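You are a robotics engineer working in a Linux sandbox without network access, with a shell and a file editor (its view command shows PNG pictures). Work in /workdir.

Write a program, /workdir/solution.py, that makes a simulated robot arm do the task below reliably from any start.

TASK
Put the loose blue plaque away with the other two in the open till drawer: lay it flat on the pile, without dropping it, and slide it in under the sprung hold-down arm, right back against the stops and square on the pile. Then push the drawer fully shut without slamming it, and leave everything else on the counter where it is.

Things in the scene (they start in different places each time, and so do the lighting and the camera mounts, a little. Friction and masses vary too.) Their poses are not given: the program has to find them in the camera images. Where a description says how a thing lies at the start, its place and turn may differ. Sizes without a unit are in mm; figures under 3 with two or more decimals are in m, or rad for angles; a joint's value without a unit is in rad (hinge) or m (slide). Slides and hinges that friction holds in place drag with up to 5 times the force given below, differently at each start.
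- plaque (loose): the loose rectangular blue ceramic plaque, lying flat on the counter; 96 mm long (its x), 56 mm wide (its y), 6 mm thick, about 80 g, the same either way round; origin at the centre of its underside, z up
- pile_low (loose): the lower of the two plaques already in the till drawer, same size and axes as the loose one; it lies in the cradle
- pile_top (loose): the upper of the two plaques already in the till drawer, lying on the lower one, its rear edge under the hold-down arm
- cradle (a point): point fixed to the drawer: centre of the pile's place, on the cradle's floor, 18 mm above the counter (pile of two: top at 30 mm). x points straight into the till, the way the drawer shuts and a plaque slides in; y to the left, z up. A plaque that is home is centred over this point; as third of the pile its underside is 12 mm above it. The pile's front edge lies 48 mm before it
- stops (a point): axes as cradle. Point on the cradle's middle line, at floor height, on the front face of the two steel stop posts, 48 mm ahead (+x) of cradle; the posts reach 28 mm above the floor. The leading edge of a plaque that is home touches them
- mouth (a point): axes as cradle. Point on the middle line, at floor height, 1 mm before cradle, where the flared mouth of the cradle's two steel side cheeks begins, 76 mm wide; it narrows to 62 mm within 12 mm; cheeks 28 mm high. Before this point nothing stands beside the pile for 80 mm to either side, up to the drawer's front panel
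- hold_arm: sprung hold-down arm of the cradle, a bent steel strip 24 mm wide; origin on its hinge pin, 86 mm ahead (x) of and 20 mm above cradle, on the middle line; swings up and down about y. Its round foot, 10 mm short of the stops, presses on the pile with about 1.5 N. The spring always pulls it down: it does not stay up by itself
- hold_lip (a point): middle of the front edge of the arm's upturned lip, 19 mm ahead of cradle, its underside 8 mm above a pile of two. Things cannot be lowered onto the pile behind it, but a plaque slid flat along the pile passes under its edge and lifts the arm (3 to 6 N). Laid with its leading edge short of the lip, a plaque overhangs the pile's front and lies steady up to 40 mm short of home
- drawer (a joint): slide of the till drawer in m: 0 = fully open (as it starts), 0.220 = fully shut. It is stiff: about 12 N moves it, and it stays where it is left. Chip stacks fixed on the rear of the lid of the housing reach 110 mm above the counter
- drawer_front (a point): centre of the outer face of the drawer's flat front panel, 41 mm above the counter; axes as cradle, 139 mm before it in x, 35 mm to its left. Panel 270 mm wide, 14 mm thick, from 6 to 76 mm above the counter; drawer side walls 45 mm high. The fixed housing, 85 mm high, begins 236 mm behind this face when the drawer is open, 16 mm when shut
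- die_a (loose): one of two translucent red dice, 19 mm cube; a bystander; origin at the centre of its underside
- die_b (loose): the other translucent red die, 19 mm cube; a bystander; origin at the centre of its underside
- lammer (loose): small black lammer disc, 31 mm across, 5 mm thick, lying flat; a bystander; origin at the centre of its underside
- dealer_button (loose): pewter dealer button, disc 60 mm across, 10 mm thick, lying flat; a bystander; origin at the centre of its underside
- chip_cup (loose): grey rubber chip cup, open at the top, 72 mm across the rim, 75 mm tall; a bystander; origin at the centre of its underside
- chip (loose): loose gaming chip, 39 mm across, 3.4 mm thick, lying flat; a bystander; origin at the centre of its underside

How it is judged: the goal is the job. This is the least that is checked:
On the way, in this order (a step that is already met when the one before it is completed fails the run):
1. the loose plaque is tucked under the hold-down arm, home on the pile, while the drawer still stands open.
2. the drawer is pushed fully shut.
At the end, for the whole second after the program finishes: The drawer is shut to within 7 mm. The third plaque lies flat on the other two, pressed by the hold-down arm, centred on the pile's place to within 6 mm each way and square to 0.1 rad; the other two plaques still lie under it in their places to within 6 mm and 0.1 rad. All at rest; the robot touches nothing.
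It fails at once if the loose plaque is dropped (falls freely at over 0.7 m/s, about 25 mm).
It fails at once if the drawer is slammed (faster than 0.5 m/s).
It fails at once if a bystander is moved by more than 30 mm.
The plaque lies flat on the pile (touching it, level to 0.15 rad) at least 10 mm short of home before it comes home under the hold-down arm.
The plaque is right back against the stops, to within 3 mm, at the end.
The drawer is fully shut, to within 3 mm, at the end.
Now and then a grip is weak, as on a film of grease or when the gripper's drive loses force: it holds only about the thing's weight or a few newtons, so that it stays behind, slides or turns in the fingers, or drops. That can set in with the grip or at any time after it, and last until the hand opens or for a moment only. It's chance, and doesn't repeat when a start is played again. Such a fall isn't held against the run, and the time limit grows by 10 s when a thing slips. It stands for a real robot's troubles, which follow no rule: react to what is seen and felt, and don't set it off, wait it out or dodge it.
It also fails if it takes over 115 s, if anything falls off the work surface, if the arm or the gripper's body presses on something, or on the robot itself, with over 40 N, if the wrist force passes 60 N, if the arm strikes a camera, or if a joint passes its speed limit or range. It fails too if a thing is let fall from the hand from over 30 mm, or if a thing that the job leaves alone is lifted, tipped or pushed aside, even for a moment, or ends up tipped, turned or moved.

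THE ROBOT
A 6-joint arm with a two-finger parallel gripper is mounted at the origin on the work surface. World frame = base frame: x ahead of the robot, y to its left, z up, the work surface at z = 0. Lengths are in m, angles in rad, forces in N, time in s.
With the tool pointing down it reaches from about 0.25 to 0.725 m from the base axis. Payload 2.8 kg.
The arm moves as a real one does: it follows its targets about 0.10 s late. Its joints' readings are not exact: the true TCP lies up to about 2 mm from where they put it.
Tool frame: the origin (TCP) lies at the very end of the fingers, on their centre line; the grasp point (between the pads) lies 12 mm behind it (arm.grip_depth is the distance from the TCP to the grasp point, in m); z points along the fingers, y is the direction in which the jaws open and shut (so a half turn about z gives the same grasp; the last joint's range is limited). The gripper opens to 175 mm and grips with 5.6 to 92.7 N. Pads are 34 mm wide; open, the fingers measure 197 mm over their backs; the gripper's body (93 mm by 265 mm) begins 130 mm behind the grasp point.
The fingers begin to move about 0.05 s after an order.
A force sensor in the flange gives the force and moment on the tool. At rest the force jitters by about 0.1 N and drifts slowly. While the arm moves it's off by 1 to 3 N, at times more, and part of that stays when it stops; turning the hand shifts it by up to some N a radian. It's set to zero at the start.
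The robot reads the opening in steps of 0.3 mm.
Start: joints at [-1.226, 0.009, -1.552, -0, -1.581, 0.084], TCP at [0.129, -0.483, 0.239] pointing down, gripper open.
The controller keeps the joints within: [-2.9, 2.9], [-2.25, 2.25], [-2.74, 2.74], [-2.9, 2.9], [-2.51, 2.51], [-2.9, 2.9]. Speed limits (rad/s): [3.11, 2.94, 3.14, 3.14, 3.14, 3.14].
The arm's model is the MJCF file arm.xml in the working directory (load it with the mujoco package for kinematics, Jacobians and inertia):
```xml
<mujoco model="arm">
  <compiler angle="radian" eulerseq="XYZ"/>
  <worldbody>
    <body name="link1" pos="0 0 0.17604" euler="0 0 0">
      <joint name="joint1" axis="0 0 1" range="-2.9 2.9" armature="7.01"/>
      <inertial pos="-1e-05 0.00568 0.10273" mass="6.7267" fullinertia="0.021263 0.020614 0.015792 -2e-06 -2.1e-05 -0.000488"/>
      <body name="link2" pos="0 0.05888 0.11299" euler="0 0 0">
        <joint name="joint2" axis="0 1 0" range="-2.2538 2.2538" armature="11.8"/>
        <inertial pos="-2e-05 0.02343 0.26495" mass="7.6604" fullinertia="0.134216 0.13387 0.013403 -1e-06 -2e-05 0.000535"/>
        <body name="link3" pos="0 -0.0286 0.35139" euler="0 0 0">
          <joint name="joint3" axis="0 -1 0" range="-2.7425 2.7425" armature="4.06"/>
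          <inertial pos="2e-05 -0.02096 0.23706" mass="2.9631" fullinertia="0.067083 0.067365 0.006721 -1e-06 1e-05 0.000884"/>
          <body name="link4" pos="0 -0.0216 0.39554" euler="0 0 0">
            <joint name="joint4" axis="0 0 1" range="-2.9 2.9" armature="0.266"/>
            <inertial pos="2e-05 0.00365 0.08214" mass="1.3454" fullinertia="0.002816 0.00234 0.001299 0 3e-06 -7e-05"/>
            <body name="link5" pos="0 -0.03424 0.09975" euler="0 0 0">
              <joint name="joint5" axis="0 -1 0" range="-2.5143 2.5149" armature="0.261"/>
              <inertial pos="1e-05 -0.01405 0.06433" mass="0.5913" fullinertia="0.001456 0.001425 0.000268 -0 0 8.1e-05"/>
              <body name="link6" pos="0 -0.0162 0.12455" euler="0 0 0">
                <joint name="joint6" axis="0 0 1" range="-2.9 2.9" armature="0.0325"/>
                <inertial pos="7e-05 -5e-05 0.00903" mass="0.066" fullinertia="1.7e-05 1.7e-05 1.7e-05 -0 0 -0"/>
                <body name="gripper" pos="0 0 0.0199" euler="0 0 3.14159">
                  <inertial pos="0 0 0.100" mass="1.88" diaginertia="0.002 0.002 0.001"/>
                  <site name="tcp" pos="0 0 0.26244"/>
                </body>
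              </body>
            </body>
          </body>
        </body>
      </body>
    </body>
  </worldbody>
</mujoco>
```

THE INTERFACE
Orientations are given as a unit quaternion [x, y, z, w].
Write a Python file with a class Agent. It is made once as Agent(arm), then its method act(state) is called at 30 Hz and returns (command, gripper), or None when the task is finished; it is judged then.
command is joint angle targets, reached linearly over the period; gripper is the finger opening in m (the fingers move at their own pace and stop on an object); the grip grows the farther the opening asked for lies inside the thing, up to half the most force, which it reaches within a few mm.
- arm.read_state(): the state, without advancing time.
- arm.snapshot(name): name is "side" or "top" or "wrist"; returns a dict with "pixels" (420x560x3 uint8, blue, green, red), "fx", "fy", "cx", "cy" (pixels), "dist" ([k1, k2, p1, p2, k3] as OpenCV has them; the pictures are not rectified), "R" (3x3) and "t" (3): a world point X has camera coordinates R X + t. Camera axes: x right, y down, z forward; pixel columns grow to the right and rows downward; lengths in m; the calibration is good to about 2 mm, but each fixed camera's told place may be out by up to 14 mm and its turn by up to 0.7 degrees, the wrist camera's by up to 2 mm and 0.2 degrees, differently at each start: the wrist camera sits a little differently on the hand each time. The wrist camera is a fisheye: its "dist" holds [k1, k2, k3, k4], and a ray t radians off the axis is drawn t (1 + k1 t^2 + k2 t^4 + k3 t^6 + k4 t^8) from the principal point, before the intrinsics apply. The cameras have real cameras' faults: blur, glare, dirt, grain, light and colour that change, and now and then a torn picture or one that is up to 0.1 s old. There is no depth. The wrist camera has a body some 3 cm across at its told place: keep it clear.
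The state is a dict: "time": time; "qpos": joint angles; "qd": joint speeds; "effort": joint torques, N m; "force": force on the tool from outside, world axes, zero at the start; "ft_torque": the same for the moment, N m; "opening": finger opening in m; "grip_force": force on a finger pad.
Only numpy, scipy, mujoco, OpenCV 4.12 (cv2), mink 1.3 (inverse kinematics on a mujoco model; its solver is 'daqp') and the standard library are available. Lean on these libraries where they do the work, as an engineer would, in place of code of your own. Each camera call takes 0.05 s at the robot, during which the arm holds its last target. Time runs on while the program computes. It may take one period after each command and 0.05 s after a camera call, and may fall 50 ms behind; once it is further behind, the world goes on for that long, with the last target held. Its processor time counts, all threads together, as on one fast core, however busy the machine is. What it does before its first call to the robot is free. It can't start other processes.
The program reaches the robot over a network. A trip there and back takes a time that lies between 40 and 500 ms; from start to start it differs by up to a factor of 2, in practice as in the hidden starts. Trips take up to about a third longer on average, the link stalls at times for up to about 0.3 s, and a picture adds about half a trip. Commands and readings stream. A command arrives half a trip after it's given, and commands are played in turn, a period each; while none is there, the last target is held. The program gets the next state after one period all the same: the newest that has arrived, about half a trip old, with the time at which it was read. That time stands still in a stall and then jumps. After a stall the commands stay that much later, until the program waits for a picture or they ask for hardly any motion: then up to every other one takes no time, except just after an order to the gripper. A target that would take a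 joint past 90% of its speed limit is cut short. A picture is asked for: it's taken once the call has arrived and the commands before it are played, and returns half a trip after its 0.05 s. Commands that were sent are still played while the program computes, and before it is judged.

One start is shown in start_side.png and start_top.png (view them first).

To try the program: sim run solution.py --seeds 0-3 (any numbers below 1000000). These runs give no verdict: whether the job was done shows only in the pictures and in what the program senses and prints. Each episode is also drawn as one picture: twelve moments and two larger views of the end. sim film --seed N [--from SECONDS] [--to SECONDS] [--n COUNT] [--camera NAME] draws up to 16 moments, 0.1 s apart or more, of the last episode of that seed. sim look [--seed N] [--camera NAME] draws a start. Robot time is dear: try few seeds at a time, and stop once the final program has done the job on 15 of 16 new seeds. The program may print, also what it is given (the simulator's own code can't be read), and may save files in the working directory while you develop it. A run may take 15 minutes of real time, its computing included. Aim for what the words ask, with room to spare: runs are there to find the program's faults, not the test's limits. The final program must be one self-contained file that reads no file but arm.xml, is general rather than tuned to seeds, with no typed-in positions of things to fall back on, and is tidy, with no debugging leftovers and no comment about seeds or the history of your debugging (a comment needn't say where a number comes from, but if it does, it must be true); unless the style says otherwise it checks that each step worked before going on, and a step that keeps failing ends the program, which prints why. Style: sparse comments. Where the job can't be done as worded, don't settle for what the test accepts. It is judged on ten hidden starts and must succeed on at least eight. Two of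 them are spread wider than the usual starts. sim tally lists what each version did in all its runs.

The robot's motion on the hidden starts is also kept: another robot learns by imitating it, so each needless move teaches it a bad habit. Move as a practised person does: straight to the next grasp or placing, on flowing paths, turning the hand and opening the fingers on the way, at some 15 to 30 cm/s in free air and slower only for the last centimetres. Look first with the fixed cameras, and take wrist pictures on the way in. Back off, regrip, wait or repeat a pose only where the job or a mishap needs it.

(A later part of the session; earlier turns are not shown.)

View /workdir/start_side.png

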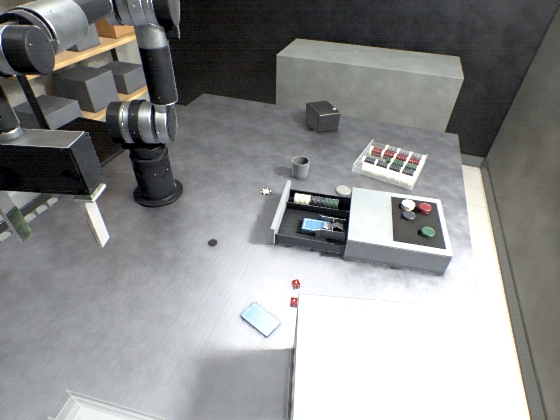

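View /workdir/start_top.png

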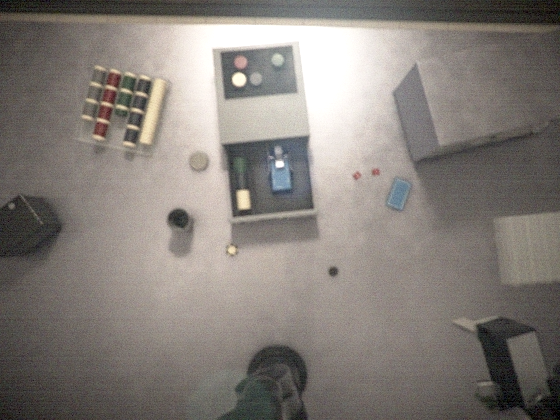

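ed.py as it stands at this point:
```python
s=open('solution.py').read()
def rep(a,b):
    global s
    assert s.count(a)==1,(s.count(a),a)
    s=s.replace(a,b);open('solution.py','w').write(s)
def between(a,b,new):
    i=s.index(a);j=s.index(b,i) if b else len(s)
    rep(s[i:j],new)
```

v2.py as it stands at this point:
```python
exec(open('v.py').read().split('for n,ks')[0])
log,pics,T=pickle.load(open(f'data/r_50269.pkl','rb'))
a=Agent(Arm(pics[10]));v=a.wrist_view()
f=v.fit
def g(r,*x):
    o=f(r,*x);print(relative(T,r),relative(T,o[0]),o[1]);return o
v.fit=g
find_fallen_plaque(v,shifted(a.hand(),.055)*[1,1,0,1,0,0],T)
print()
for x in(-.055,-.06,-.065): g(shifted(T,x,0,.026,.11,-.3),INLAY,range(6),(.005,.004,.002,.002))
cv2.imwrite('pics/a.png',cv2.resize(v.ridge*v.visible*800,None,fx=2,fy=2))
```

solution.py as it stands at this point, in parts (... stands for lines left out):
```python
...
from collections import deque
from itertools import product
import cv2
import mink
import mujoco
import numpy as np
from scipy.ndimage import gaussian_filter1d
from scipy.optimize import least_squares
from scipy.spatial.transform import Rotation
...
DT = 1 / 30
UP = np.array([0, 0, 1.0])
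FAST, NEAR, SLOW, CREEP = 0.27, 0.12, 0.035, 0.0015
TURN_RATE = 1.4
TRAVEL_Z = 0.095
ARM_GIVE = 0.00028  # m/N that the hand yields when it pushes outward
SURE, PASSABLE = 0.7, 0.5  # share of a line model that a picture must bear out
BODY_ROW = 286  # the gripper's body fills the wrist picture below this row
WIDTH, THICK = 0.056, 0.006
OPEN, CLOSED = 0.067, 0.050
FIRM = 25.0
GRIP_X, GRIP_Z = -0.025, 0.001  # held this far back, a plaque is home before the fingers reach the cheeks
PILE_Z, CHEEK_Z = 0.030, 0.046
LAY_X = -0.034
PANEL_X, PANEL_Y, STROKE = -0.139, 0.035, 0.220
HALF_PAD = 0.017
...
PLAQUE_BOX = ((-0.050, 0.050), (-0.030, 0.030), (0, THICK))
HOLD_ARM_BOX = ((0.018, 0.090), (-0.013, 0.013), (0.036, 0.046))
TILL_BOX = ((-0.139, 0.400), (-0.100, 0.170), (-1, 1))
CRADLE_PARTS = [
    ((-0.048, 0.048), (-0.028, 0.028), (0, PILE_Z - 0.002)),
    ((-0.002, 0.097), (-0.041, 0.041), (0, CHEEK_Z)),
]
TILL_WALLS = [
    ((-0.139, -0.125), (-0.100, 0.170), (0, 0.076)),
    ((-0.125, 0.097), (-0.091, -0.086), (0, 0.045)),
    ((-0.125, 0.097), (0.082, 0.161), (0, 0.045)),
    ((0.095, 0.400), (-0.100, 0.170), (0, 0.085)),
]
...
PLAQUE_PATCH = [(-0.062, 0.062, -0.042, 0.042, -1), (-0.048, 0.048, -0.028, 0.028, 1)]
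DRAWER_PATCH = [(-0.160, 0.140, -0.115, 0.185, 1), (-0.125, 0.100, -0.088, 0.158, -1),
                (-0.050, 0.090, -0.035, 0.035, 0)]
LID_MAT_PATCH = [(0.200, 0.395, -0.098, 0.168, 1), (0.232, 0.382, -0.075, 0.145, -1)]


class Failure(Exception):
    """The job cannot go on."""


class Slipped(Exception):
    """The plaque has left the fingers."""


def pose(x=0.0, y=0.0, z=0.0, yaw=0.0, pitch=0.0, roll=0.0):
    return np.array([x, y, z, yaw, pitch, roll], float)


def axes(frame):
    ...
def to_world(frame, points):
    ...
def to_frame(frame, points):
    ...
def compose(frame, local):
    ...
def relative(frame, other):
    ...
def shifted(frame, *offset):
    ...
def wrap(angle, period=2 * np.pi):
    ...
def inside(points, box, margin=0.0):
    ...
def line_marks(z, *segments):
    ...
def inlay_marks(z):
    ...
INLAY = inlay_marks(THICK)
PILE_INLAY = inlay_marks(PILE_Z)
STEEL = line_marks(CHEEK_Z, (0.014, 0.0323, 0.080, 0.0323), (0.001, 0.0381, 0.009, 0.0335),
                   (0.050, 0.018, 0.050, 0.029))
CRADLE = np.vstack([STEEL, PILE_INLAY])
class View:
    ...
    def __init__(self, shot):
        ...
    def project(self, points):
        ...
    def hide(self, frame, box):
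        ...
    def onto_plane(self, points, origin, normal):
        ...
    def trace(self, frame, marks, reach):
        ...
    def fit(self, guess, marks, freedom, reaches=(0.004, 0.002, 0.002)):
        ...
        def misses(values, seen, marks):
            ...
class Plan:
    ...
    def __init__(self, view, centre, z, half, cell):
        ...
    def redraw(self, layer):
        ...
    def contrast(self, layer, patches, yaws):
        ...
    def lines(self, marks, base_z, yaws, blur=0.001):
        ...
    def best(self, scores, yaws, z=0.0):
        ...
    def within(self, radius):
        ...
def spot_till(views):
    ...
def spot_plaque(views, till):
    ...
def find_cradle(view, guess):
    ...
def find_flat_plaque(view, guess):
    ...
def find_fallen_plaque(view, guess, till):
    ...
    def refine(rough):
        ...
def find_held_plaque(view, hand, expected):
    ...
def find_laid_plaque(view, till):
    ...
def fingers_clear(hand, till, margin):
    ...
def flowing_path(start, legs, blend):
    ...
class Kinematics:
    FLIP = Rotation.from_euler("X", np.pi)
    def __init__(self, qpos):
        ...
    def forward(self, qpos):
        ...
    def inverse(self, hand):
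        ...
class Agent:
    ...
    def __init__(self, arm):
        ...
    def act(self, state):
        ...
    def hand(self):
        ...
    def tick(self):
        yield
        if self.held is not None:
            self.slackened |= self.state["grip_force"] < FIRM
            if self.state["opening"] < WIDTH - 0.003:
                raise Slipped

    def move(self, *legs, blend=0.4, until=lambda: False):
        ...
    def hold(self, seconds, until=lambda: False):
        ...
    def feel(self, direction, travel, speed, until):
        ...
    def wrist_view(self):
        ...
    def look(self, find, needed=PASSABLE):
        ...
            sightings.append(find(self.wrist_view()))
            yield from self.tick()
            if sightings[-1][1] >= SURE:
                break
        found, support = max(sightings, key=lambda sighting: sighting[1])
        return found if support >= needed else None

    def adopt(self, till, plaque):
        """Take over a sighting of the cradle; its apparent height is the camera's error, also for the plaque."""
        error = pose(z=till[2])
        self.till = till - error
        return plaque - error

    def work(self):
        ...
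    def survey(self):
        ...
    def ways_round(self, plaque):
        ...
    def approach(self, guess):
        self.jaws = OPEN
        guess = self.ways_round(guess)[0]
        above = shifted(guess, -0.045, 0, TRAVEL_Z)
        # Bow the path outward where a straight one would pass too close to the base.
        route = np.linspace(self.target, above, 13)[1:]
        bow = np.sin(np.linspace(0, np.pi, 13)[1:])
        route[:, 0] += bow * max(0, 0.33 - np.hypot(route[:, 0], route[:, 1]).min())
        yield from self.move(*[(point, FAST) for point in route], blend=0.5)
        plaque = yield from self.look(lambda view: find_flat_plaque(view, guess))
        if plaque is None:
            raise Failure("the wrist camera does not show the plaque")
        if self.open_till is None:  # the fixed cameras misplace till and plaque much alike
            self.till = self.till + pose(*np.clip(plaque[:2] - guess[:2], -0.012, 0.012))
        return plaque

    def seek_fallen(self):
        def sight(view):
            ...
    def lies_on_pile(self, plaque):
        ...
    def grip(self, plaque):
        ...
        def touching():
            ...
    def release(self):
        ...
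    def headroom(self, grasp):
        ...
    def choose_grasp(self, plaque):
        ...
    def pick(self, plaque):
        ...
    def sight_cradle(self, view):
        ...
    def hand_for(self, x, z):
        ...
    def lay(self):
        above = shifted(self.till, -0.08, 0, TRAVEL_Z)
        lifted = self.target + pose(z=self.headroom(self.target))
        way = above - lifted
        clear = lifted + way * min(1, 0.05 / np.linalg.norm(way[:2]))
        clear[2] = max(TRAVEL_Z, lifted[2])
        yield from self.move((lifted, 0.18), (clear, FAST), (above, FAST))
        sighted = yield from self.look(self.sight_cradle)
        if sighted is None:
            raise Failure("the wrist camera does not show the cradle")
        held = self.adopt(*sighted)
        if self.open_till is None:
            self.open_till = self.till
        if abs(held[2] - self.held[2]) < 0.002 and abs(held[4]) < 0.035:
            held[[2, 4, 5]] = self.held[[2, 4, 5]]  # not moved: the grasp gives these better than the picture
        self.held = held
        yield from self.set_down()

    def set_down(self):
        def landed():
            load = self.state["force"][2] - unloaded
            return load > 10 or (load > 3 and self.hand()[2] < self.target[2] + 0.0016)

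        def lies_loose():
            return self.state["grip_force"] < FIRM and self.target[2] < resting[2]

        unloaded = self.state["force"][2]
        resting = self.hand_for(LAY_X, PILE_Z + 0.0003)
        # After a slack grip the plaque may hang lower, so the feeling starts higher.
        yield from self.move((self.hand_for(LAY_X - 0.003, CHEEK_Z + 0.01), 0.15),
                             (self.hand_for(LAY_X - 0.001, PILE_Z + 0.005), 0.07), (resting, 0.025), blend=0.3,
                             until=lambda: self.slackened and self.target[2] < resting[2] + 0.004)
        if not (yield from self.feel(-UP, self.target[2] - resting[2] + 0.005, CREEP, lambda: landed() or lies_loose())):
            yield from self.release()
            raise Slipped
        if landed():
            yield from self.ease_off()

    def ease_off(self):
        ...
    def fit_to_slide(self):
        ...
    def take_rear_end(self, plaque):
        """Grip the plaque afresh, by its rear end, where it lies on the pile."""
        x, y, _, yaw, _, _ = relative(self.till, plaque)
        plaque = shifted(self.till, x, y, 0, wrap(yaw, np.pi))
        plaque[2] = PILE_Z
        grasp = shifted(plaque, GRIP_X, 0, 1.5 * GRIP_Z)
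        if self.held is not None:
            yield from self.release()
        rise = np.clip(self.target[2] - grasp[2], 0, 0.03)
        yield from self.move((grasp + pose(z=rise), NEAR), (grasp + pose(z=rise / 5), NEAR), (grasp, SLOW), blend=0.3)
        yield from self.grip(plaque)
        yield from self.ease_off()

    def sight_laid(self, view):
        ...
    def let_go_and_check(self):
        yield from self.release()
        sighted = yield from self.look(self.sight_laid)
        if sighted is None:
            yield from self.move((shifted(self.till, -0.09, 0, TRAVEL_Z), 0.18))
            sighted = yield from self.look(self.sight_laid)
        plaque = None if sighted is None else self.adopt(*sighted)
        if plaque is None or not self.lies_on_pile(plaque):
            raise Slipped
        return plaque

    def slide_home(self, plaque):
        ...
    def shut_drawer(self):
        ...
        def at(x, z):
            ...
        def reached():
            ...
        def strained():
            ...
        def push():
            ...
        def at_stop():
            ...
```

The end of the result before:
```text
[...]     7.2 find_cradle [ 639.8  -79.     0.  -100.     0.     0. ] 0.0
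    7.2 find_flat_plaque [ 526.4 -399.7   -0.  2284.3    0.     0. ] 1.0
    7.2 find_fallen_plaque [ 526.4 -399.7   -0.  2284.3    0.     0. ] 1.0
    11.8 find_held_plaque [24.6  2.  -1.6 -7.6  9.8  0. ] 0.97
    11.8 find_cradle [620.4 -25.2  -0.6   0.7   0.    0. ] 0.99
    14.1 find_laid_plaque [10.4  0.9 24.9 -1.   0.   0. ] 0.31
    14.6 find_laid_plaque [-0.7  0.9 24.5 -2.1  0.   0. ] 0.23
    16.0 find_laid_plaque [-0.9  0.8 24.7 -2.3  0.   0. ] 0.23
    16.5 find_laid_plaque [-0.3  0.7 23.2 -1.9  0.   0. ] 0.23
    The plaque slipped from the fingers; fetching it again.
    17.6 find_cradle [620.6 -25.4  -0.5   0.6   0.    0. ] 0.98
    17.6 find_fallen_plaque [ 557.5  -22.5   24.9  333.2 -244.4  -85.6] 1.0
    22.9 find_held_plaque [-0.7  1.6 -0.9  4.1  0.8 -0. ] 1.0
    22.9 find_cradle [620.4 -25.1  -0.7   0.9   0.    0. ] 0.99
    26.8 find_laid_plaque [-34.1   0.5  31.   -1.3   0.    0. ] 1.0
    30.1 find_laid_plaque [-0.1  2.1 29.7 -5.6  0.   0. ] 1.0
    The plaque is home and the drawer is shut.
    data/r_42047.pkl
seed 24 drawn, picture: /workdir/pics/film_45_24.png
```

```bash
cd /workdir; python - <<'E'
from ed import rep,between
rep('''        if self.held is not None:
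            yield from self.release()
        rise''','''        rise''')
rep('''    def adopt(self''','''    def look_well(self, find, aside):
        """As look, with a second viewpoint in case glare spoils the first."""
        found = yield from self.look(find)
        if found is None:
            yield from self.move((aside, 0.18))
            found = yield from self.look(find)
        return found

    def adopt(self''')
rep("self.look(lambda view: find_flat_plaque(view, guess))","self.look_well(lambda view: find_flat_plaque(view, guess), shifted(above, 0, -0.08))")
rep("self.look(self.sight_cradle)","self.look_well(self.sight_cradle, shifted(above, -0.03, -0.05))")
between("        sighted = yield from self.look(self.sight_laid)","        plaque = None if sighted","        sighted = yield from self.look_well(self.sight_laid, shifted(self.till, -0.09, 0, TRAVEL_Z))\n")
rep('"""The plaque has left the fingers."""','"""The plaque is neither in the fingers nor on the pile."""')
rep('''        if not (yield from self.feel(-UP, self.target[2] - resting[2] + 0.005, CREEP,''','''        travel = self.target[2] - resting[2] + 0.005
        if not (yield from self.feel(-UP, travel, CREEP,''')
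E
cat > v2.py <<'E'
exec(open('v.py').read().split('for n,ks')[0])
import glob
E=[];G=[]
for f in glob.glob('data/r_*'):
    log,pics,T=pickle.load(open(f,'rb'));k=Kinematics(log[0][4]['qpos'])
    for p in pics:
        if p['name']=='wrist':
            h=k.forward(p['state']['qpos']);E.append(to_frame(h,View(p).eye)*1e3);G.append(to_frame(p['target'],View(p).eye)*1e3)
for E in np.array(E),np.array(G): print(len(E),np.median(E,0),np.sort(np.linalg.norm(E-np.median(E,0),axis=1))[-10:])
E
python v2.py; awk 'length>120' solution.py; sed -n '/^def spot_till/,$p' solution.py
```

```text
92 [ 66.067  22.54  243.339] [1.105 1.107 1.129 1.223 1.242 1.355 1.366 1.502 1.724 1.738]
92 [ 65.962  22.472 243.692] [1.843 1.89  1.94  2.017 2.07  2.125 2.165 2.249 2.257 2.358]
def spot_till(views):
    """Rough pose of the till from the fixed cameras: dark drawer, dark mat on the lid, blue pile."""
    yaws = np.arange(-0.6, 0.61, 0.05)
    scores = 0
    for view, weight in zip(views, (1.0, 0.4)):
        pile, rim, lid = (Plan(view, (0.65, 0), z, 0.512, 0.008) for z in (PILE_Z, 0.055, 0.085))
        cues = [rim.contrast(view.light, DRAWER_PATCH, yaws), lid.contrast(view.light, LID_MAT_PATCH, yaws),
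                pile.contrast(view.blue, PLAQUE_PATCH, yaws) + 0.05]
        scores = scores + weight * np.cbrt(np.prod(np.maximum(cues, 0), axis=0))
    return pile.best(scores, yaws)


def spot_plaque(views, till):
    """Rough pose of the plaque on the counter: a blue patch in one fixed camera, backed by the other."""
    yaws = np.arange(0, np.pi, np.pi / 18)
    plans = [Plan(view, (0.2, 0), THICK, 0.72, 0.006) for view in views]
    points = plans[0].points
    radius = np.linalg.norm(points, axis=-1)
    free = (radius > 0.24) & (radius < 0.76) & (points[..., 0] > 0.1) & ~inside(to_frame(till, points), TILL_BOX, 0.02)
    top, side = (np.maximum(plan.contrast(plan.view.blue, PLAQUE_PATCH, yaws), 0) * free for plan in plans)
    near_top, near_side = (cv2.dilate(scores.max(axis=0), np.ones((13, 13))) for scores in (top, side))
    both = np.sqrt(near_top * near_side)
    return plans[0].best(np.maximum(top, 0.5 * side) + both, yaws)


def find_cradle(view, guess):
    yaws = guess[3] + np.arange(-0.15, 0.16, 0.025)
    plan = Plan(view, guess, CHEEK_Z, 0.154, 0.0012)
    till, _ = plan.best(plan.lines(CRADLE, 0, yaws) * plan.within(0.06), yaws)
    view.hide(till, HOLD_ARM_BOX)
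    for marks in (STEEL, CRADLE, PILE_INLAY):
        fitted, support = view.fit(till, marks, range(4), (0.003, 0.002))
        if support >= SURE and abs(fitted[2]) < 0.006:
            return fitted, support
    return till, 0.0


def find_flat_plaque(view, guess):
    """The plaque on the counter; its blue outline is second best if the inlay does not show."""
    yaws = np.arange(0, np.pi, np.pi / 18)
    plan = Plan(view, guess, THICK, 0.16, 0.004)
    guess, _ = plan.best(plan.contrast(view.blue, PLAQUE_PATCH, yaws) * plan.within(0.08), yaws)
    yaws = guess[3] + np.arange(-0.32, 0.33, 0.04)
    plan = Plan(view, guess, THICK, 0.108, 0.0015)
    blue = plan.contrast(view.blue, PLAQUE_PATCH, yaws) * plan.within(0.05)
    rough, _ = plan.best(blue + plan.lines(INLAY, 0, yaws) * plan.within(0.05), yaws)
    plaque, support = view.fit(rough, INLAY, range(4))
    if support < PASSABLE:
        plaque, contrast = plan.best(blue, yaws)
        support = PASSABLE if contrast > 0.08 else 0.0
    return plaque * [1, 1, 0, 1, 0, 0], support


def find_fallen_plaque(view, guess, till):
    """The plaque at any turn near the guess; in or by the till also raised and tilted."""
    def refine(rough):
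        plaque, support = view.fit(rough, INLAY, range(6), (0.005, 0.004, 0.002, 0.002))
        is_pile = np.linalg.norm(to_frame(till, plaque[:3]) - [0, 0, PILE_Z - THICK]) < 0.004
        return plaque, support * (not is_pile and -0.006 < plaque[2] < 0.09 and np.hypot(*plaque[4:]) < 0.8)

    yaws = np.arange(0, np.pi, np.pi / 45)
    by_till = inside(to_frame(till, guess[:3]), TILL_BOX, 0.06)
    heights = np.arange(0, 0.07, 0.012) if by_till else [0.0]
    # Glare leaves a tilted plaque's inlay faint: count faint lines fully, but not the grain of dark places.
    view.ridge = 3 * np.minimum(view.ridge * np.exp(view.light - view.light.max()), 0.06)
    for pixel in view.project(to_world(till, CRADLE[:, :3])):
        cv2.circle(view.ridge, np.int32(np.round(pixel)), 2, 0, -1)
    fits = []
    for z in heights:
        plan = Plan(view, guess, z + THICK, 0.2, 0.002)
        scores = plan.lines(INLAY, z, yaws, 0.0015) + 0.2 * plan.contrast(view.blue, PLAQUE_PATCH, yaws)
        fits.append(refine(plan.best(scores, yaws, z)[0]))
        if fits[-1][1] > 0.95:
            break
    else:  # depth is the least certain: try the best fit again at other heights on its line of sight
        plaque, _ = max(fits, key=lambda fit: fit[1])
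        for z, tilt in product(heights, (1.0, 0.5)):
            centre = view.onto_plane(plaque[None, :3], z * UP, UP)[0]
            fits.append(refine(pose(*centre, plaque[3], *tilt * plaque[4:])))
    plaque, support = max(fits, key=lambda fit: fit[1])
    if support < PASSABLE:
        plan = Plan(view, guess, THICK, 0.22, 0.004)
        outside = ~inside(to_frame(till, plan.points), TILL_BOX)
        plaque, _ = plan.best(plan.contrast(view.blue, PLAQUE_PATCH, yaws) * outside, yaws)
    if plaque[2] < 0.004 and np.abs(plaque[4:]).max() < 0.06:
        return find_flat_plaque(view, plaque)
    return plaque, support


def find_held_plaque(view, hand, expected):
    """Pose of the plaque in the hand; it may have slid or tipped between the pads."""
    fits = []
    for pitch, x in product((0, 0.15, 0.3, 0.45, 0.6, -0.15), (0, 0.007, -0.007)):
        guess = compose(compose(hand, pose(x, pitch=pitch)), expected)
        fits.append(view.fit(guess, INLAY, range(5)))
        if fits[-1][1] > SURE:
            break
    plaque, support = max(fits, key=lambda fit: fit[1])
    return relative(hand, plaque), support


def find_laid_plaque(view, till):
    """Pose of the plaque that lies on the pile."""
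    yaws = till[3] + np.arange(-0.12, 0.13, 0.03)
    view.hide(till, HOLD_ARM_BOX)
    z = till[2] + PILE_Z
    plan = Plan(view, shifted(till, -0.018), z + THICK, 0.1, 0.001)
    rough, _ = plan.best(plan.lines(INLAY, z, yaws) * plan.within(0.028), yaws, z)
    return view.fit(rough, INLAY, range(4))


def fingers_clear(hand, till, margin):
    sides = np.outer([-1, 1], [WIDTH / 2 + 0.002, OPEN / 2, OPEN / 2 + 0.012]).ravel()
    points = list(product(np.linspace(-HALF_PAD, HALF_PAD, 5), sides, np.arange(0, 0.08, 0.01)))
    points = to_frame(till, to_world(hand, points))
    return not (any(inside(points, part).any() for part in CRADLE_PARTS)
                or any(inside(points, wall, margin).any() for wall in TILL_WALLS))


def flowing_path(start, legs, blend):
    """Poses, one a period, along legs (pose, speed), with the corners and ends rounded off."""
    poses, times = [start], [0.0]
    for goal, speed in legs:
        step = goal - poses[-1]
        times.append(times[-1] + max(np.linalg.norm(step[:3]) / speed, np.abs(step[3:]).max() / TURN_RATE, 1e-3))
        poses.append(goal)
    window = np.hanning(2 * int(blend / DT / 2) + 3)[1:-1]
    clock = np.arange(2 - len(window), np.ceil(times[-1] / DT) + len(window)) * DT
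    return np.transpose([np.convolve(np.interp(clock, times, values), window / window.sum(), "valid")
                         for values in np.transpose(poses)])


class Kinematics:
    FLIP = Rotation.from_euler("X", np.pi)

    def __init__(self, qpos):
        model = mujoco.MjModel.from_xml_path("arm.xml")
        self.command = mink.Configuration(model, np.array(qpos))
        self.reading = mink.Configuration(model)
        self.task = mink.FrameTask("tcp", "site", position_cost=1.0, orientation_cost=0.3)
        self.limits = [mink.ConfigurationLimit(model, min_distance_from_limits=0.03)]

    def forward(self, qpos):
        self.reading.update(np.array(qpos))
        tcp = self.reading.get_transform_frame_to_world("tcp", "site")
        turn = Rotation.from_matrix(tcp.rotation().as_matrix()) * self.FLIP
        return np.r_[tcp.translation(), turn.as_euler("ZYX")]

    def inverse(self, hand):
        turn = mink.SO3.from_matrix((axes(hand) * self.FLIP).as_matrix())
        self.task.set_target(mink.SE3.from_rotation_and_translation(turn, hand[:3]))
        for _ in range(3):
            speed = mink.solve_ik(self.command, [self.task], DT, "daqp", 1e-4, limits=self.limits)
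            self.command.integrate_inplace(speed, DT)
        return self.command.q


class Agent:
    """The job is a generator that yields once a period, having set self.target and self.jaws."""

    def __init__(self, arm):
        self.arm = arm
        self.state = arm.read_state()
        self.kinematics = Kinematics(self.state["qpos"])
        self.target = self.hand()
        self.jaws = self.state["opening"]
        self.till = None  # moves with the drawer
        self.open_till = None
        self.held = None  # pose of the plaque in the hand
        self.slackened = False  # the grip has been weak since it was taken
        self.job = self.work()

    def act(self, state):
        self.state = state
        try:
            next(self.job)
        except StopIteration:
            return None
        except Failure as reason:
            print(f"Giving up: {reason}.")
            return None
        return self.kinematics.inverse(self.target), self.jaws

    def hand(self):
        return self.kinematics.forward(self.state["qpos"])

    def tick(self):
        yield
        if self.held is not None:
            self.slackened |= self.state["grip_force"] < FIRM
            if self.state["opening"] < WIDTH - 0.003:
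                raise Slipped

    def move(self, *legs, blend=0.4, until=lambda: False):
        for self.target in flowing_path(self.target, legs, blend):
            yield from self.tick()
            if until():
                return True
        return False

    def hold(self, seconds, until=lambda: False):
        for _ in range(round(seconds / DT)):
            yield from self.tick()
            if until():
                return True
        return False

    def feel(self, direction, travel, speed, until):
        """Creep along a direction until a condition holds, pausing while the readings are stalled."""
        stale = 0
        while travel > 0:
            if until():
                return True
            if stale < 3:
                self.target = self.target + pose(*np.multiply(direction, speed * DT))
                travel -= speed * DT
            before = self.state["time"]
            yield from self.tick()
            stale = stale + 1 if self.state["time"] == before else 0
        return False

    def wrist_view(self):
        view = View(self.arm.snapshot("wrist"))
        self.state = self.arm.read_state()
        view.visible[BODY_ROW:] = 0
        for side in (-1, 1):
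            across = side * (self.state["opening"] / 2 + np.array([0, 0.012]))
            view.hide(self.hand(), ((-HALF_PAD, HALF_PAD), across, (0.005, 0.14)))
        return view

    def look(self, find, needed=PASSABLE):
        """What find(view) sees in a wrist picture, or None if two pictures do not bear it out."""
        yield from self.hold(0.15)
        sightings = []
        for _ in range(2):
            sightings.append(find(self.wrist_view()))
            yield from self.tick()
            if sightings[-1][1] >= SURE:
                break
        found, support = max(sightings, key=lambda sighting: sighting[1])
        return found if support >= needed else None

    def look_well(self, find, aside):
        """As look, with a second viewpoint in case glare spoils the first."""
        found = yield from self.look(find)
        if found is None:
            yield from self.move((aside, 0.18))
            found = yield from self.look(find)
        return found

    def adopt(self, till, plaque):
        """Take over a sighting of the cradle; its apparent height is the camera's error, also for the plaque."""
        error = pose(z=till[2])
        self.till = till - error
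        return plaque - error

    def work(self):
        plaque = yield from self.approach(self.survey())
        for _ in range(5):
            try:
                if not self.lies_on_pile(plaque):
                    yield from self.pick(plaque)
                    yield from self.lay()
                yield from self.slide_home(plaque)
                break
            except Slipped:
                print("The plaque slipped from the fingers; fetching it again.")
                plaque = yield from self.seek_fallen()
        else:
            raise Failure("the plaque keeps slipping")
        yield from self.shut_drawer()
        print("The plaque is home and the drawer is shut.")

    def survey(self):
        for _ in range(3):
            views = [View(self.arm.snapshot(name)) for name in ("top", "side")]
            if self.till is None:
                till, score = spot_till(views)
                if score < 0.08:
                    continue
                self.till = till
            plaque, score = spot_plaque(views, self.till)
            if score > 0.05:
                return plaque
        raise Failure("the fixed cameras do not show the " + ("till" if self.till is None else "plaque"))

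    def ways_round(self, plaque):
        """The plaque's two equal poses, as far as the wrist can take them, the lesser turn first."""
        bearing = np.arctan2(plaque[1], plaque[0])
        ways = [way for way in (compose(plaque, pose(yaw=yaw)) for yaw in (0, np.pi))
                if max(abs(way[3]), abs(way[3] - bearing)) < 2.7]
        return sorted(ways, key=lambda way: abs(way[3] - self.target[3]) + 1.5 * abs(way[3] - self.till[3]))

    def approach(self, guess):
        self.jaws = OPEN
        guess = self.ways_round(guess)[0]
        above = shifted(guess, -0.045, 0, TRAVEL_Z)
        # Bow the path outward where a straight one would pass too close to the base.
        route = np.linspace(self.target, above, 13)[1:]
        bow = np.sin(np.linspace(0, np.pi, 13)[1:])
        route[:, 0] += bow * max(0, 0.33 - np.hypot(route[:, 0], route[:, 1]).min())
        yield from self.move(*[(point, FAST) for point in route], blend=0.5)
        plaque = yield from self.look_well(lambda view: find_flat_plaque(view, guess), shifted(above, 0, -0.08))
        if plaque is None:
            raise Failure("the wrist camera does not show the plaque")
        if self.open_till is None:  # the fixed cameras misplace till and plaque much alike
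            self.till = self.till + pose(*np.clip(plaque[:2] - guess[:2], -0.012, 0.012))
        return plaque

    def seek_fallen(self):
        def sight(view):
            till, till_support = find_cradle(view, self.till)
            plaque, support = find_fallen_plaque(view, guess, till if till_support else self.till)
            return (till if till_support else None, plaque), support

        guess = shifted(self.hand(), -GRIP_X) * [1, 1, 0, 1, 0, 0]
        self.held, self.jaws = None, OPEN
        for x, y, needed in ((-0.055, 0.0, SURE), (-0.03, -0.08, PASSABLE)):
            rise = pose(z=max(0, TRAVEL_Z - self.target[2]))
            yield from self.move((self.target + rise, 0.18), (shifted(guess, x, y, TRAVEL_Z + 0.015), FAST))
            sighted = yield from self.look(sight, needed)
            if sighted is not None:
                break
        else:
            return (yield from self.approach(self.survey()))
        till, plaque = sighted
        corrected = plaque if till is None else self.adopt(till, plaque)
        return plaque if plaque[2] == 0 else corrected

    def lies_on_pile(self, plaque):
        x, y, z, yaw, pitch, roll = relative(self.till, plaque)
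        return (abs(x) < 0.046 and abs(y) < 0.008 and abs(z - PILE_Z) < 0.003
                and abs(wrap(yaw, np.pi)) < 0.15 and np.hypot(pitch, roll) < 0.08)

    def grip(self, plaque):
        """Close on the plaque; a grip that feels weak is taken afresh."""
        def touching():
            return self.state["opening"] < WIDTH + 0.002

        for _ in range(3):
            self.jaws = CLOSED
            yield from self.hold(2.0, touching)
            firm = yield from self.hold(0.5, lambda: self.state["grip_force"] > FIRM)
            if (firm and touching()) or self.state["opening"] < WIDTH - 0.003:
                self.held, self.slackened = relative(self.target, plaque), False
                return
            yield from self.release()
            yield from self.hold(1.5, lambda: self.state["opening"] > OPEN - 0.004)
        raise Failure("the fingers get no firm grip on the plaque")

    def release(self):
        self.held, self.jaws = None, OPEN
        yield from self.hold(0.2)

    def headroom(self, grasp):
        """How far the hand must keep straight above a grasp: close to the till, until it is over the top."""
        if inside(to_frame(self.till, grasp[:3]), TILL_BOX, 0.12):
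            return max(TRAVEL_Z - 0.005 - grasp[2], 0.02) + 0.05 * np.hypot(*grasp[4:])
        return 0.04

    def choose_grasp(self, plaque):
        z = GRIP_Z if plaque[2] == 0 else 2 * GRIP_Z
        places = (GRIP_X, -0.034, -0.012, 0.0, 0.012, 0.025)
        for margin, x, way in product((0.01, 0.005, 0.0), places, self.ways_round(plaque)):
            if fingers_clear(shifted(way, x, 0, z), self.till, margin):
                return way, shifted(way, x, 0, z)
        raise Failure("the plaque lies where the fingers cannot get at it")

    def pick(self, plaque):
        plaque, grasp = self.choose_grasp(plaque)
        above = (shifted(grasp, 0, 0, self.headroom(grasp)), 0.2)
        if plaque[2] == 0:
            yield from self.move(above, (shifted(grasp, 0, 0, 0.006), NEAR), (grasp, SLOW), blend=0.3)
        else:  # in the drawer there is no room to cut the corner
            yield from self.move(above, blend=0.5)
            yield from self.move((shifted(grasp, 0, 0, 0.008), 0.07), (grasp, 0.02))
        yield from self.grip(plaque)

    def sight_cradle(self, view):
        """Cradle and held plaque from one picture, so that the camera's own errors cancel."""
        held, support = find_held_plaque(view, self.hand(), self.held)
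        view.hide(compose(self.hand(), held if support >= PASSABLE else self.held), PLAQUE_BOX)
        till, till_support = find_cradle(view, self.till)
        if support < PASSABLE:
            held, support = self.held + pose(z=till[2]), PASSABLE
        return (till, held), min(support, till_support)

    def hand_for(self, x, z):
        """The hand pose that puts the held plaque level on the cradle's middle line."""
        return compose(shifted(self.till, x, 0, z), relative(self.held, pose()))

    def lay(self):
        above = shifted(self.till, -0.08, 0, TRAVEL_Z)
        lifted = self.target + pose(z=self.headroom(self.target))
        way = above - lifted
        clear = lifted + way * min(1, 0.05 / np.linalg.norm(way[:2]))
        clear[2] = max(TRAVEL_Z, lifted[2])
        yield from self.move((lifted, 0.18), (clear, FAST), (above, FAST))
        sighted = yield from self.look_well(self.sight_cradle, shifted(above, -0.03, -0.05))
        if sighted is None:
            raise Failure("the wrist camera does not show the cradle")
        held = self.adopt(*sighted)
        if self.open_till is None:
            self.open_till = self.till
        if abs(held[2] - self.held[2]) < 0.002 and abs(held[4]) < 0.035:
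            held[[2, 4, 5]] = self.held[[2, 4, 5]]  # not moved: the grasp gives these better than the picture
        self.held = held
        yield from self.set_down()

    def set_down(self):
        def landed():
            load = self.state["force"][2] - unloaded
            return load > 10 or (load > 3 and self.hand()[2] < self.target[2] + 0.0016)

        def lies_loose():
            return self.state["grip_force"] < FIRM and self.target[2] < resting[2]

        unloaded = self.state["force"][2]
        resting = self.hand_for(LAY_X, PILE_Z + 0.0003)
        # After a slack grip the plaque may hang lower, so the feeling starts higher.
        yield from self.move((self.hand_for(LAY_X - 0.003, CHEEK_Z + 0.01), 0.15),
                             (self.hand_for(LAY_X - 0.001, PILE_Z + 0.005), 0.07), (resting, 0.025), blend=0.3,
                             until=lambda: self.slackened and self.target[2] < resting[2] + 0.004)
        travel = self.target[2] - resting[2] + 0.005
        if not (yield from self.feel(-UP, travel, CREEP, lambda: landed() or lies_loose())):
            yield from self.release()
            raise Slipped
        if landed():
            yield from self.ease_off()

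    def ease_off(self):
        """Stop bearing down on the pile, or its friction would drag the drawer along."""
        yield from self.move((self.target + pose(z=self.hand()[2] + 0.0005 - self.target[2]), SLOW), blend=0.1)

    def fit_to_slide(self):
        """Whether the plaque is held firmly, level and by its rear end, as taken from the counter."""
        return (not self.slackened and self.held[0] > -GRIP_X - 0.004
                and abs(self.held[2] + GRIP_Z) < 0.0005 and abs(self.held[4]) < 0.02)

    def take_rear_end(self, plaque):
        """Grip the plaque afresh, by its rear end, where it lies on the pile."""
        x, y, _, yaw, _, _ = relative(self.till, plaque)
        plaque = shifted(self.till, x, y, 0, wrap(yaw, np.pi))
        plaque[2] = PILE_Z
        grasp = shifted(plaque, GRIP_X, 0, 1.5 * GRIP_Z)
        rise = np.clip(self.target[2] - grasp[2], 0, 0.03)
        yield from self.move((grasp + pose(z=rise), NEAR), (grasp + pose(z=rise / 5), NEAR), (grasp, SLOW), blend=0.3)
        yield from self.grip(plaque)
        yield from self.ease_off()

    def sight_laid(self, view):
        till, support = view.fit(self.till, STEEL, range(4))
        if support < PASSABLE:
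            till, support = find_cradle(view, self.till)
        if support < PASSABLE:
            till = self.till
        plaque, support = find_laid_plaque(view, till)
        return (till, plaque), support

    def let_go_and_check(self):
        yield from self.release()
        sighted = yield from self.look_well(self.sight_laid, shifted(self.till, -0.09, 0, TRAVEL_Z))
        plaque = None if sighted is None else self.adopt(*sighted)
        if plaque is None or not self.lies_on_pile(plaque):
            raise Slipped
        return plaque

    def slide_home(self, plaque):
        if self.held is not None and not self.fit_to_slide():
            plaque = yield from self.let_go_and_check()
        for _ in range(4):
            if self.held is None:
                yield from self.take_rear_end(plaque)
            x, _, z = to_frame(self.till, compose(self.target, self.held)[:3])
            # Drag bends the arm down and back, so aim a little high and a little beyond the stops.
            yield from self.move((self.hand_for(max(x, -0.003), z + 0.0006), 0.045),
                                 (self.hand_for(0.002, z + 0.0007), 0.015), blend=0.25)
            yield from self.hold(0.15)
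            plaque = yield from self.let_go_and_check()
            x, y, _, yaw, _, _ = relative(self.till, plaque)
            if x > -0.0015 and abs(y) < 0.004 and abs(yaw) < 0.06:
                return
        raise Failure("the plaque does not go back against the stops")

    def shut_drawer(self):
        """Push the front panel with the sides of the fingers until the drawer is felt to stop."""
        def at(x, z):
            return shifted(self.till, x, PANEL_Y, z)

        def reached():
            return to_frame(self.till, self.hand()[:3])[0]

        def strained():
            return np.linalg.norm(self.state["force"] - unloaded) > 54

        def push():
            return (unloaded - self.state["force"]) @ ahead

        def at_stop():
            trail.append((self.state["time"], reached()))
            elapsed, moved = np.subtract(trail[-1], trail[0])
            return reached() > shut - 0.005 and elapsed > 0.15 and moved < 0.3 * creep * elapsed and push() > drag + 3

        ahead = axes(self.till).apply([1, 0, 0])
        touch, push_z = PANEL_X - HALF_PAD, 0.055
        shut = touch + STROKE - relative(self.open_till, self.till)[0]
        legs = [(shifted(self.target, -0.005, 0, 0.03), 0.18), (at(-0.085, TRAVEL_Z), FAST),
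                (at(touch - 0.020, TRAVEL_Z), FAST), (at(touch - 0.020, push_z + 0.008), 0.18),
                (at(touch - 0.005, push_z), 0.08), (at(touch + 0.006, push_z), SLOW),
                (at(shut - 0.012, push_z), 0.15), (at(shut - 0.001, push_z), 0.025)]
        unloaded, drag, trail = np.array(self.state["force"]), 0.0, deque(maxlen=7)
        for goal in flowing_path(self.target, legs, 0.4):
            if touch < reached() < shut - 0.01:
                drag += 0.1 * (push() - drag)
            self.target = shifted(goal, ARM_GIVE * drag, 0, 0.35 * ARM_GIVE * drag)
            yield from self.tick()
            if strained():
                break
        creep = 0.005 if drag < 30 else CREEP
        stopped = yield from self.feel(ahead, 0.02, creep, lambda: strained() or at_stop())
        end = reached()
        yield from self.move((at(end - 0.02, push_z + 0.005), 0.1), (at(end - 0.04, TRAVEL_Z), 0.2))
        if not stopped or end < shut - 0.005:
            raise Failure("the drawer does not shut fully")
```

```bash
cd /workdir; python - <<'E'
import ed
from ed import rep,between
rep('''        yield from self.hold(0.15)
        sightings''','''        yield from self.hold(0.3)
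        sightings''')
rep('''        yield from self.hold(0.2)
''','')
rep('''            yield from self.release()
            raise Slipped''','''            raise Slipped''')
rep(ed.s,ed.s.replace("yield from self.release()","self.release()"))
rep('''        self.held, self.jaws = None, OPEN
        for x''','''        self.release()
        for x''')
rep('''            yield from self.tick()
            if until():
                return True
        return False

    def hold''','''            yield from self.tick()
            if until():
                return

    def hold''')
E
sim run solution.py --seeds 1000-1007
```

```text
seed 1000: ran (19.74 s, 0.62 s of it while the program computed)
  peaks (forces smoothed over 0.04 s; joint_speed as a share of its limit): {'wrist_N': 23.41, 'joint_speed': 0.26}
  printed:
    The plaque is home and the drawer is shut.
seed 1001: ran (21.66 s, 0.59 s of it while the program computed)
  peaks (forces smoothed over 0.04 s; joint_speed as a share of its limit): {'wrist_N': 23.19, 'joint_speed': 0.27}
  printed:
    The plaque is home and the drawer is shut.
seed 1002: ran (22.87 s, 0.52 s of it while the program computed)
  peaks (forces smoothed over 0.04 s; joint_speed as a share of its limit): {'wrist_N': 27.75, 'joint_speed': 0.39}
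  printed:
    The plaque is home and the drawer is shut.
seed 1003: ran (22.22 s, 0.51 s of it while the program computed)
  peaks (forces smoothed over 0.04 s; joint_speed as a share of its limit): {'wrist_N': 23.38, 'joint_speed': 0.39}
  printed:
    The plaque is home and the drawer is shut.
seed 1004: ran (23.71 s, 0.46 s of it while the program computed)
  peaks (forces smoothed over 0.04 s; joint_speed as a share of its limit): {'wrist_N': 26.74, 'joint_speed': 0.26}
  printed:
    The plaque is home and the drawer is shut.
seed 1005: ran (20.26 s, 0.5 s of it while the program computed)
  peaks (forces smoothed over 0.04 s; joint_speed as a share of its limit): {'wrist_N': 25.17, 'joint_speed': 0.26}
  printed:
    The plaque is home and the drawer is shut.
seed 1006: ran (19.4 s, 0.49 s of it while the program computed)
  peaks (forces smoothed over 0.04 s; joint_speed as a share of its limit): {'wrist_N': 22.68, 'joint_speed': 0.27}
  printed:
    The plaque is home and the drawer is shut.
seed 1007: ran (22.12 s, 0.5 s of it while the program computed)
  peaks (forces smoothed over 0.04 s; joint_speed as a share of its limit): {'wrist_N': 24.97, 'joint_speed': 0.56}
  printed:
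    The plaque is home and the drawer is shut.
seed 1000 drawn, picture: /workdir/pics/film_53_1000.png
seed 1001 drawn, picture: /workdir/pics/film_53_1001.png
seed 1002 drawn, picture: /workdir/pics/film_53_1002.png
seed 1003 drawn, picture: /workdir/pics/film_53_1003.png
seed 1004 drawn, picture: /workdir/pics/film_53_1004.png
seed 1005 drawn, picture: /workdir/pics/film_53_1005.png
seed 1006 drawn, picture: /workdir/pics/film_53_1006.png
seed 1007 drawn, picture: /workdir/pics/film_53_1007.png
8 run
```

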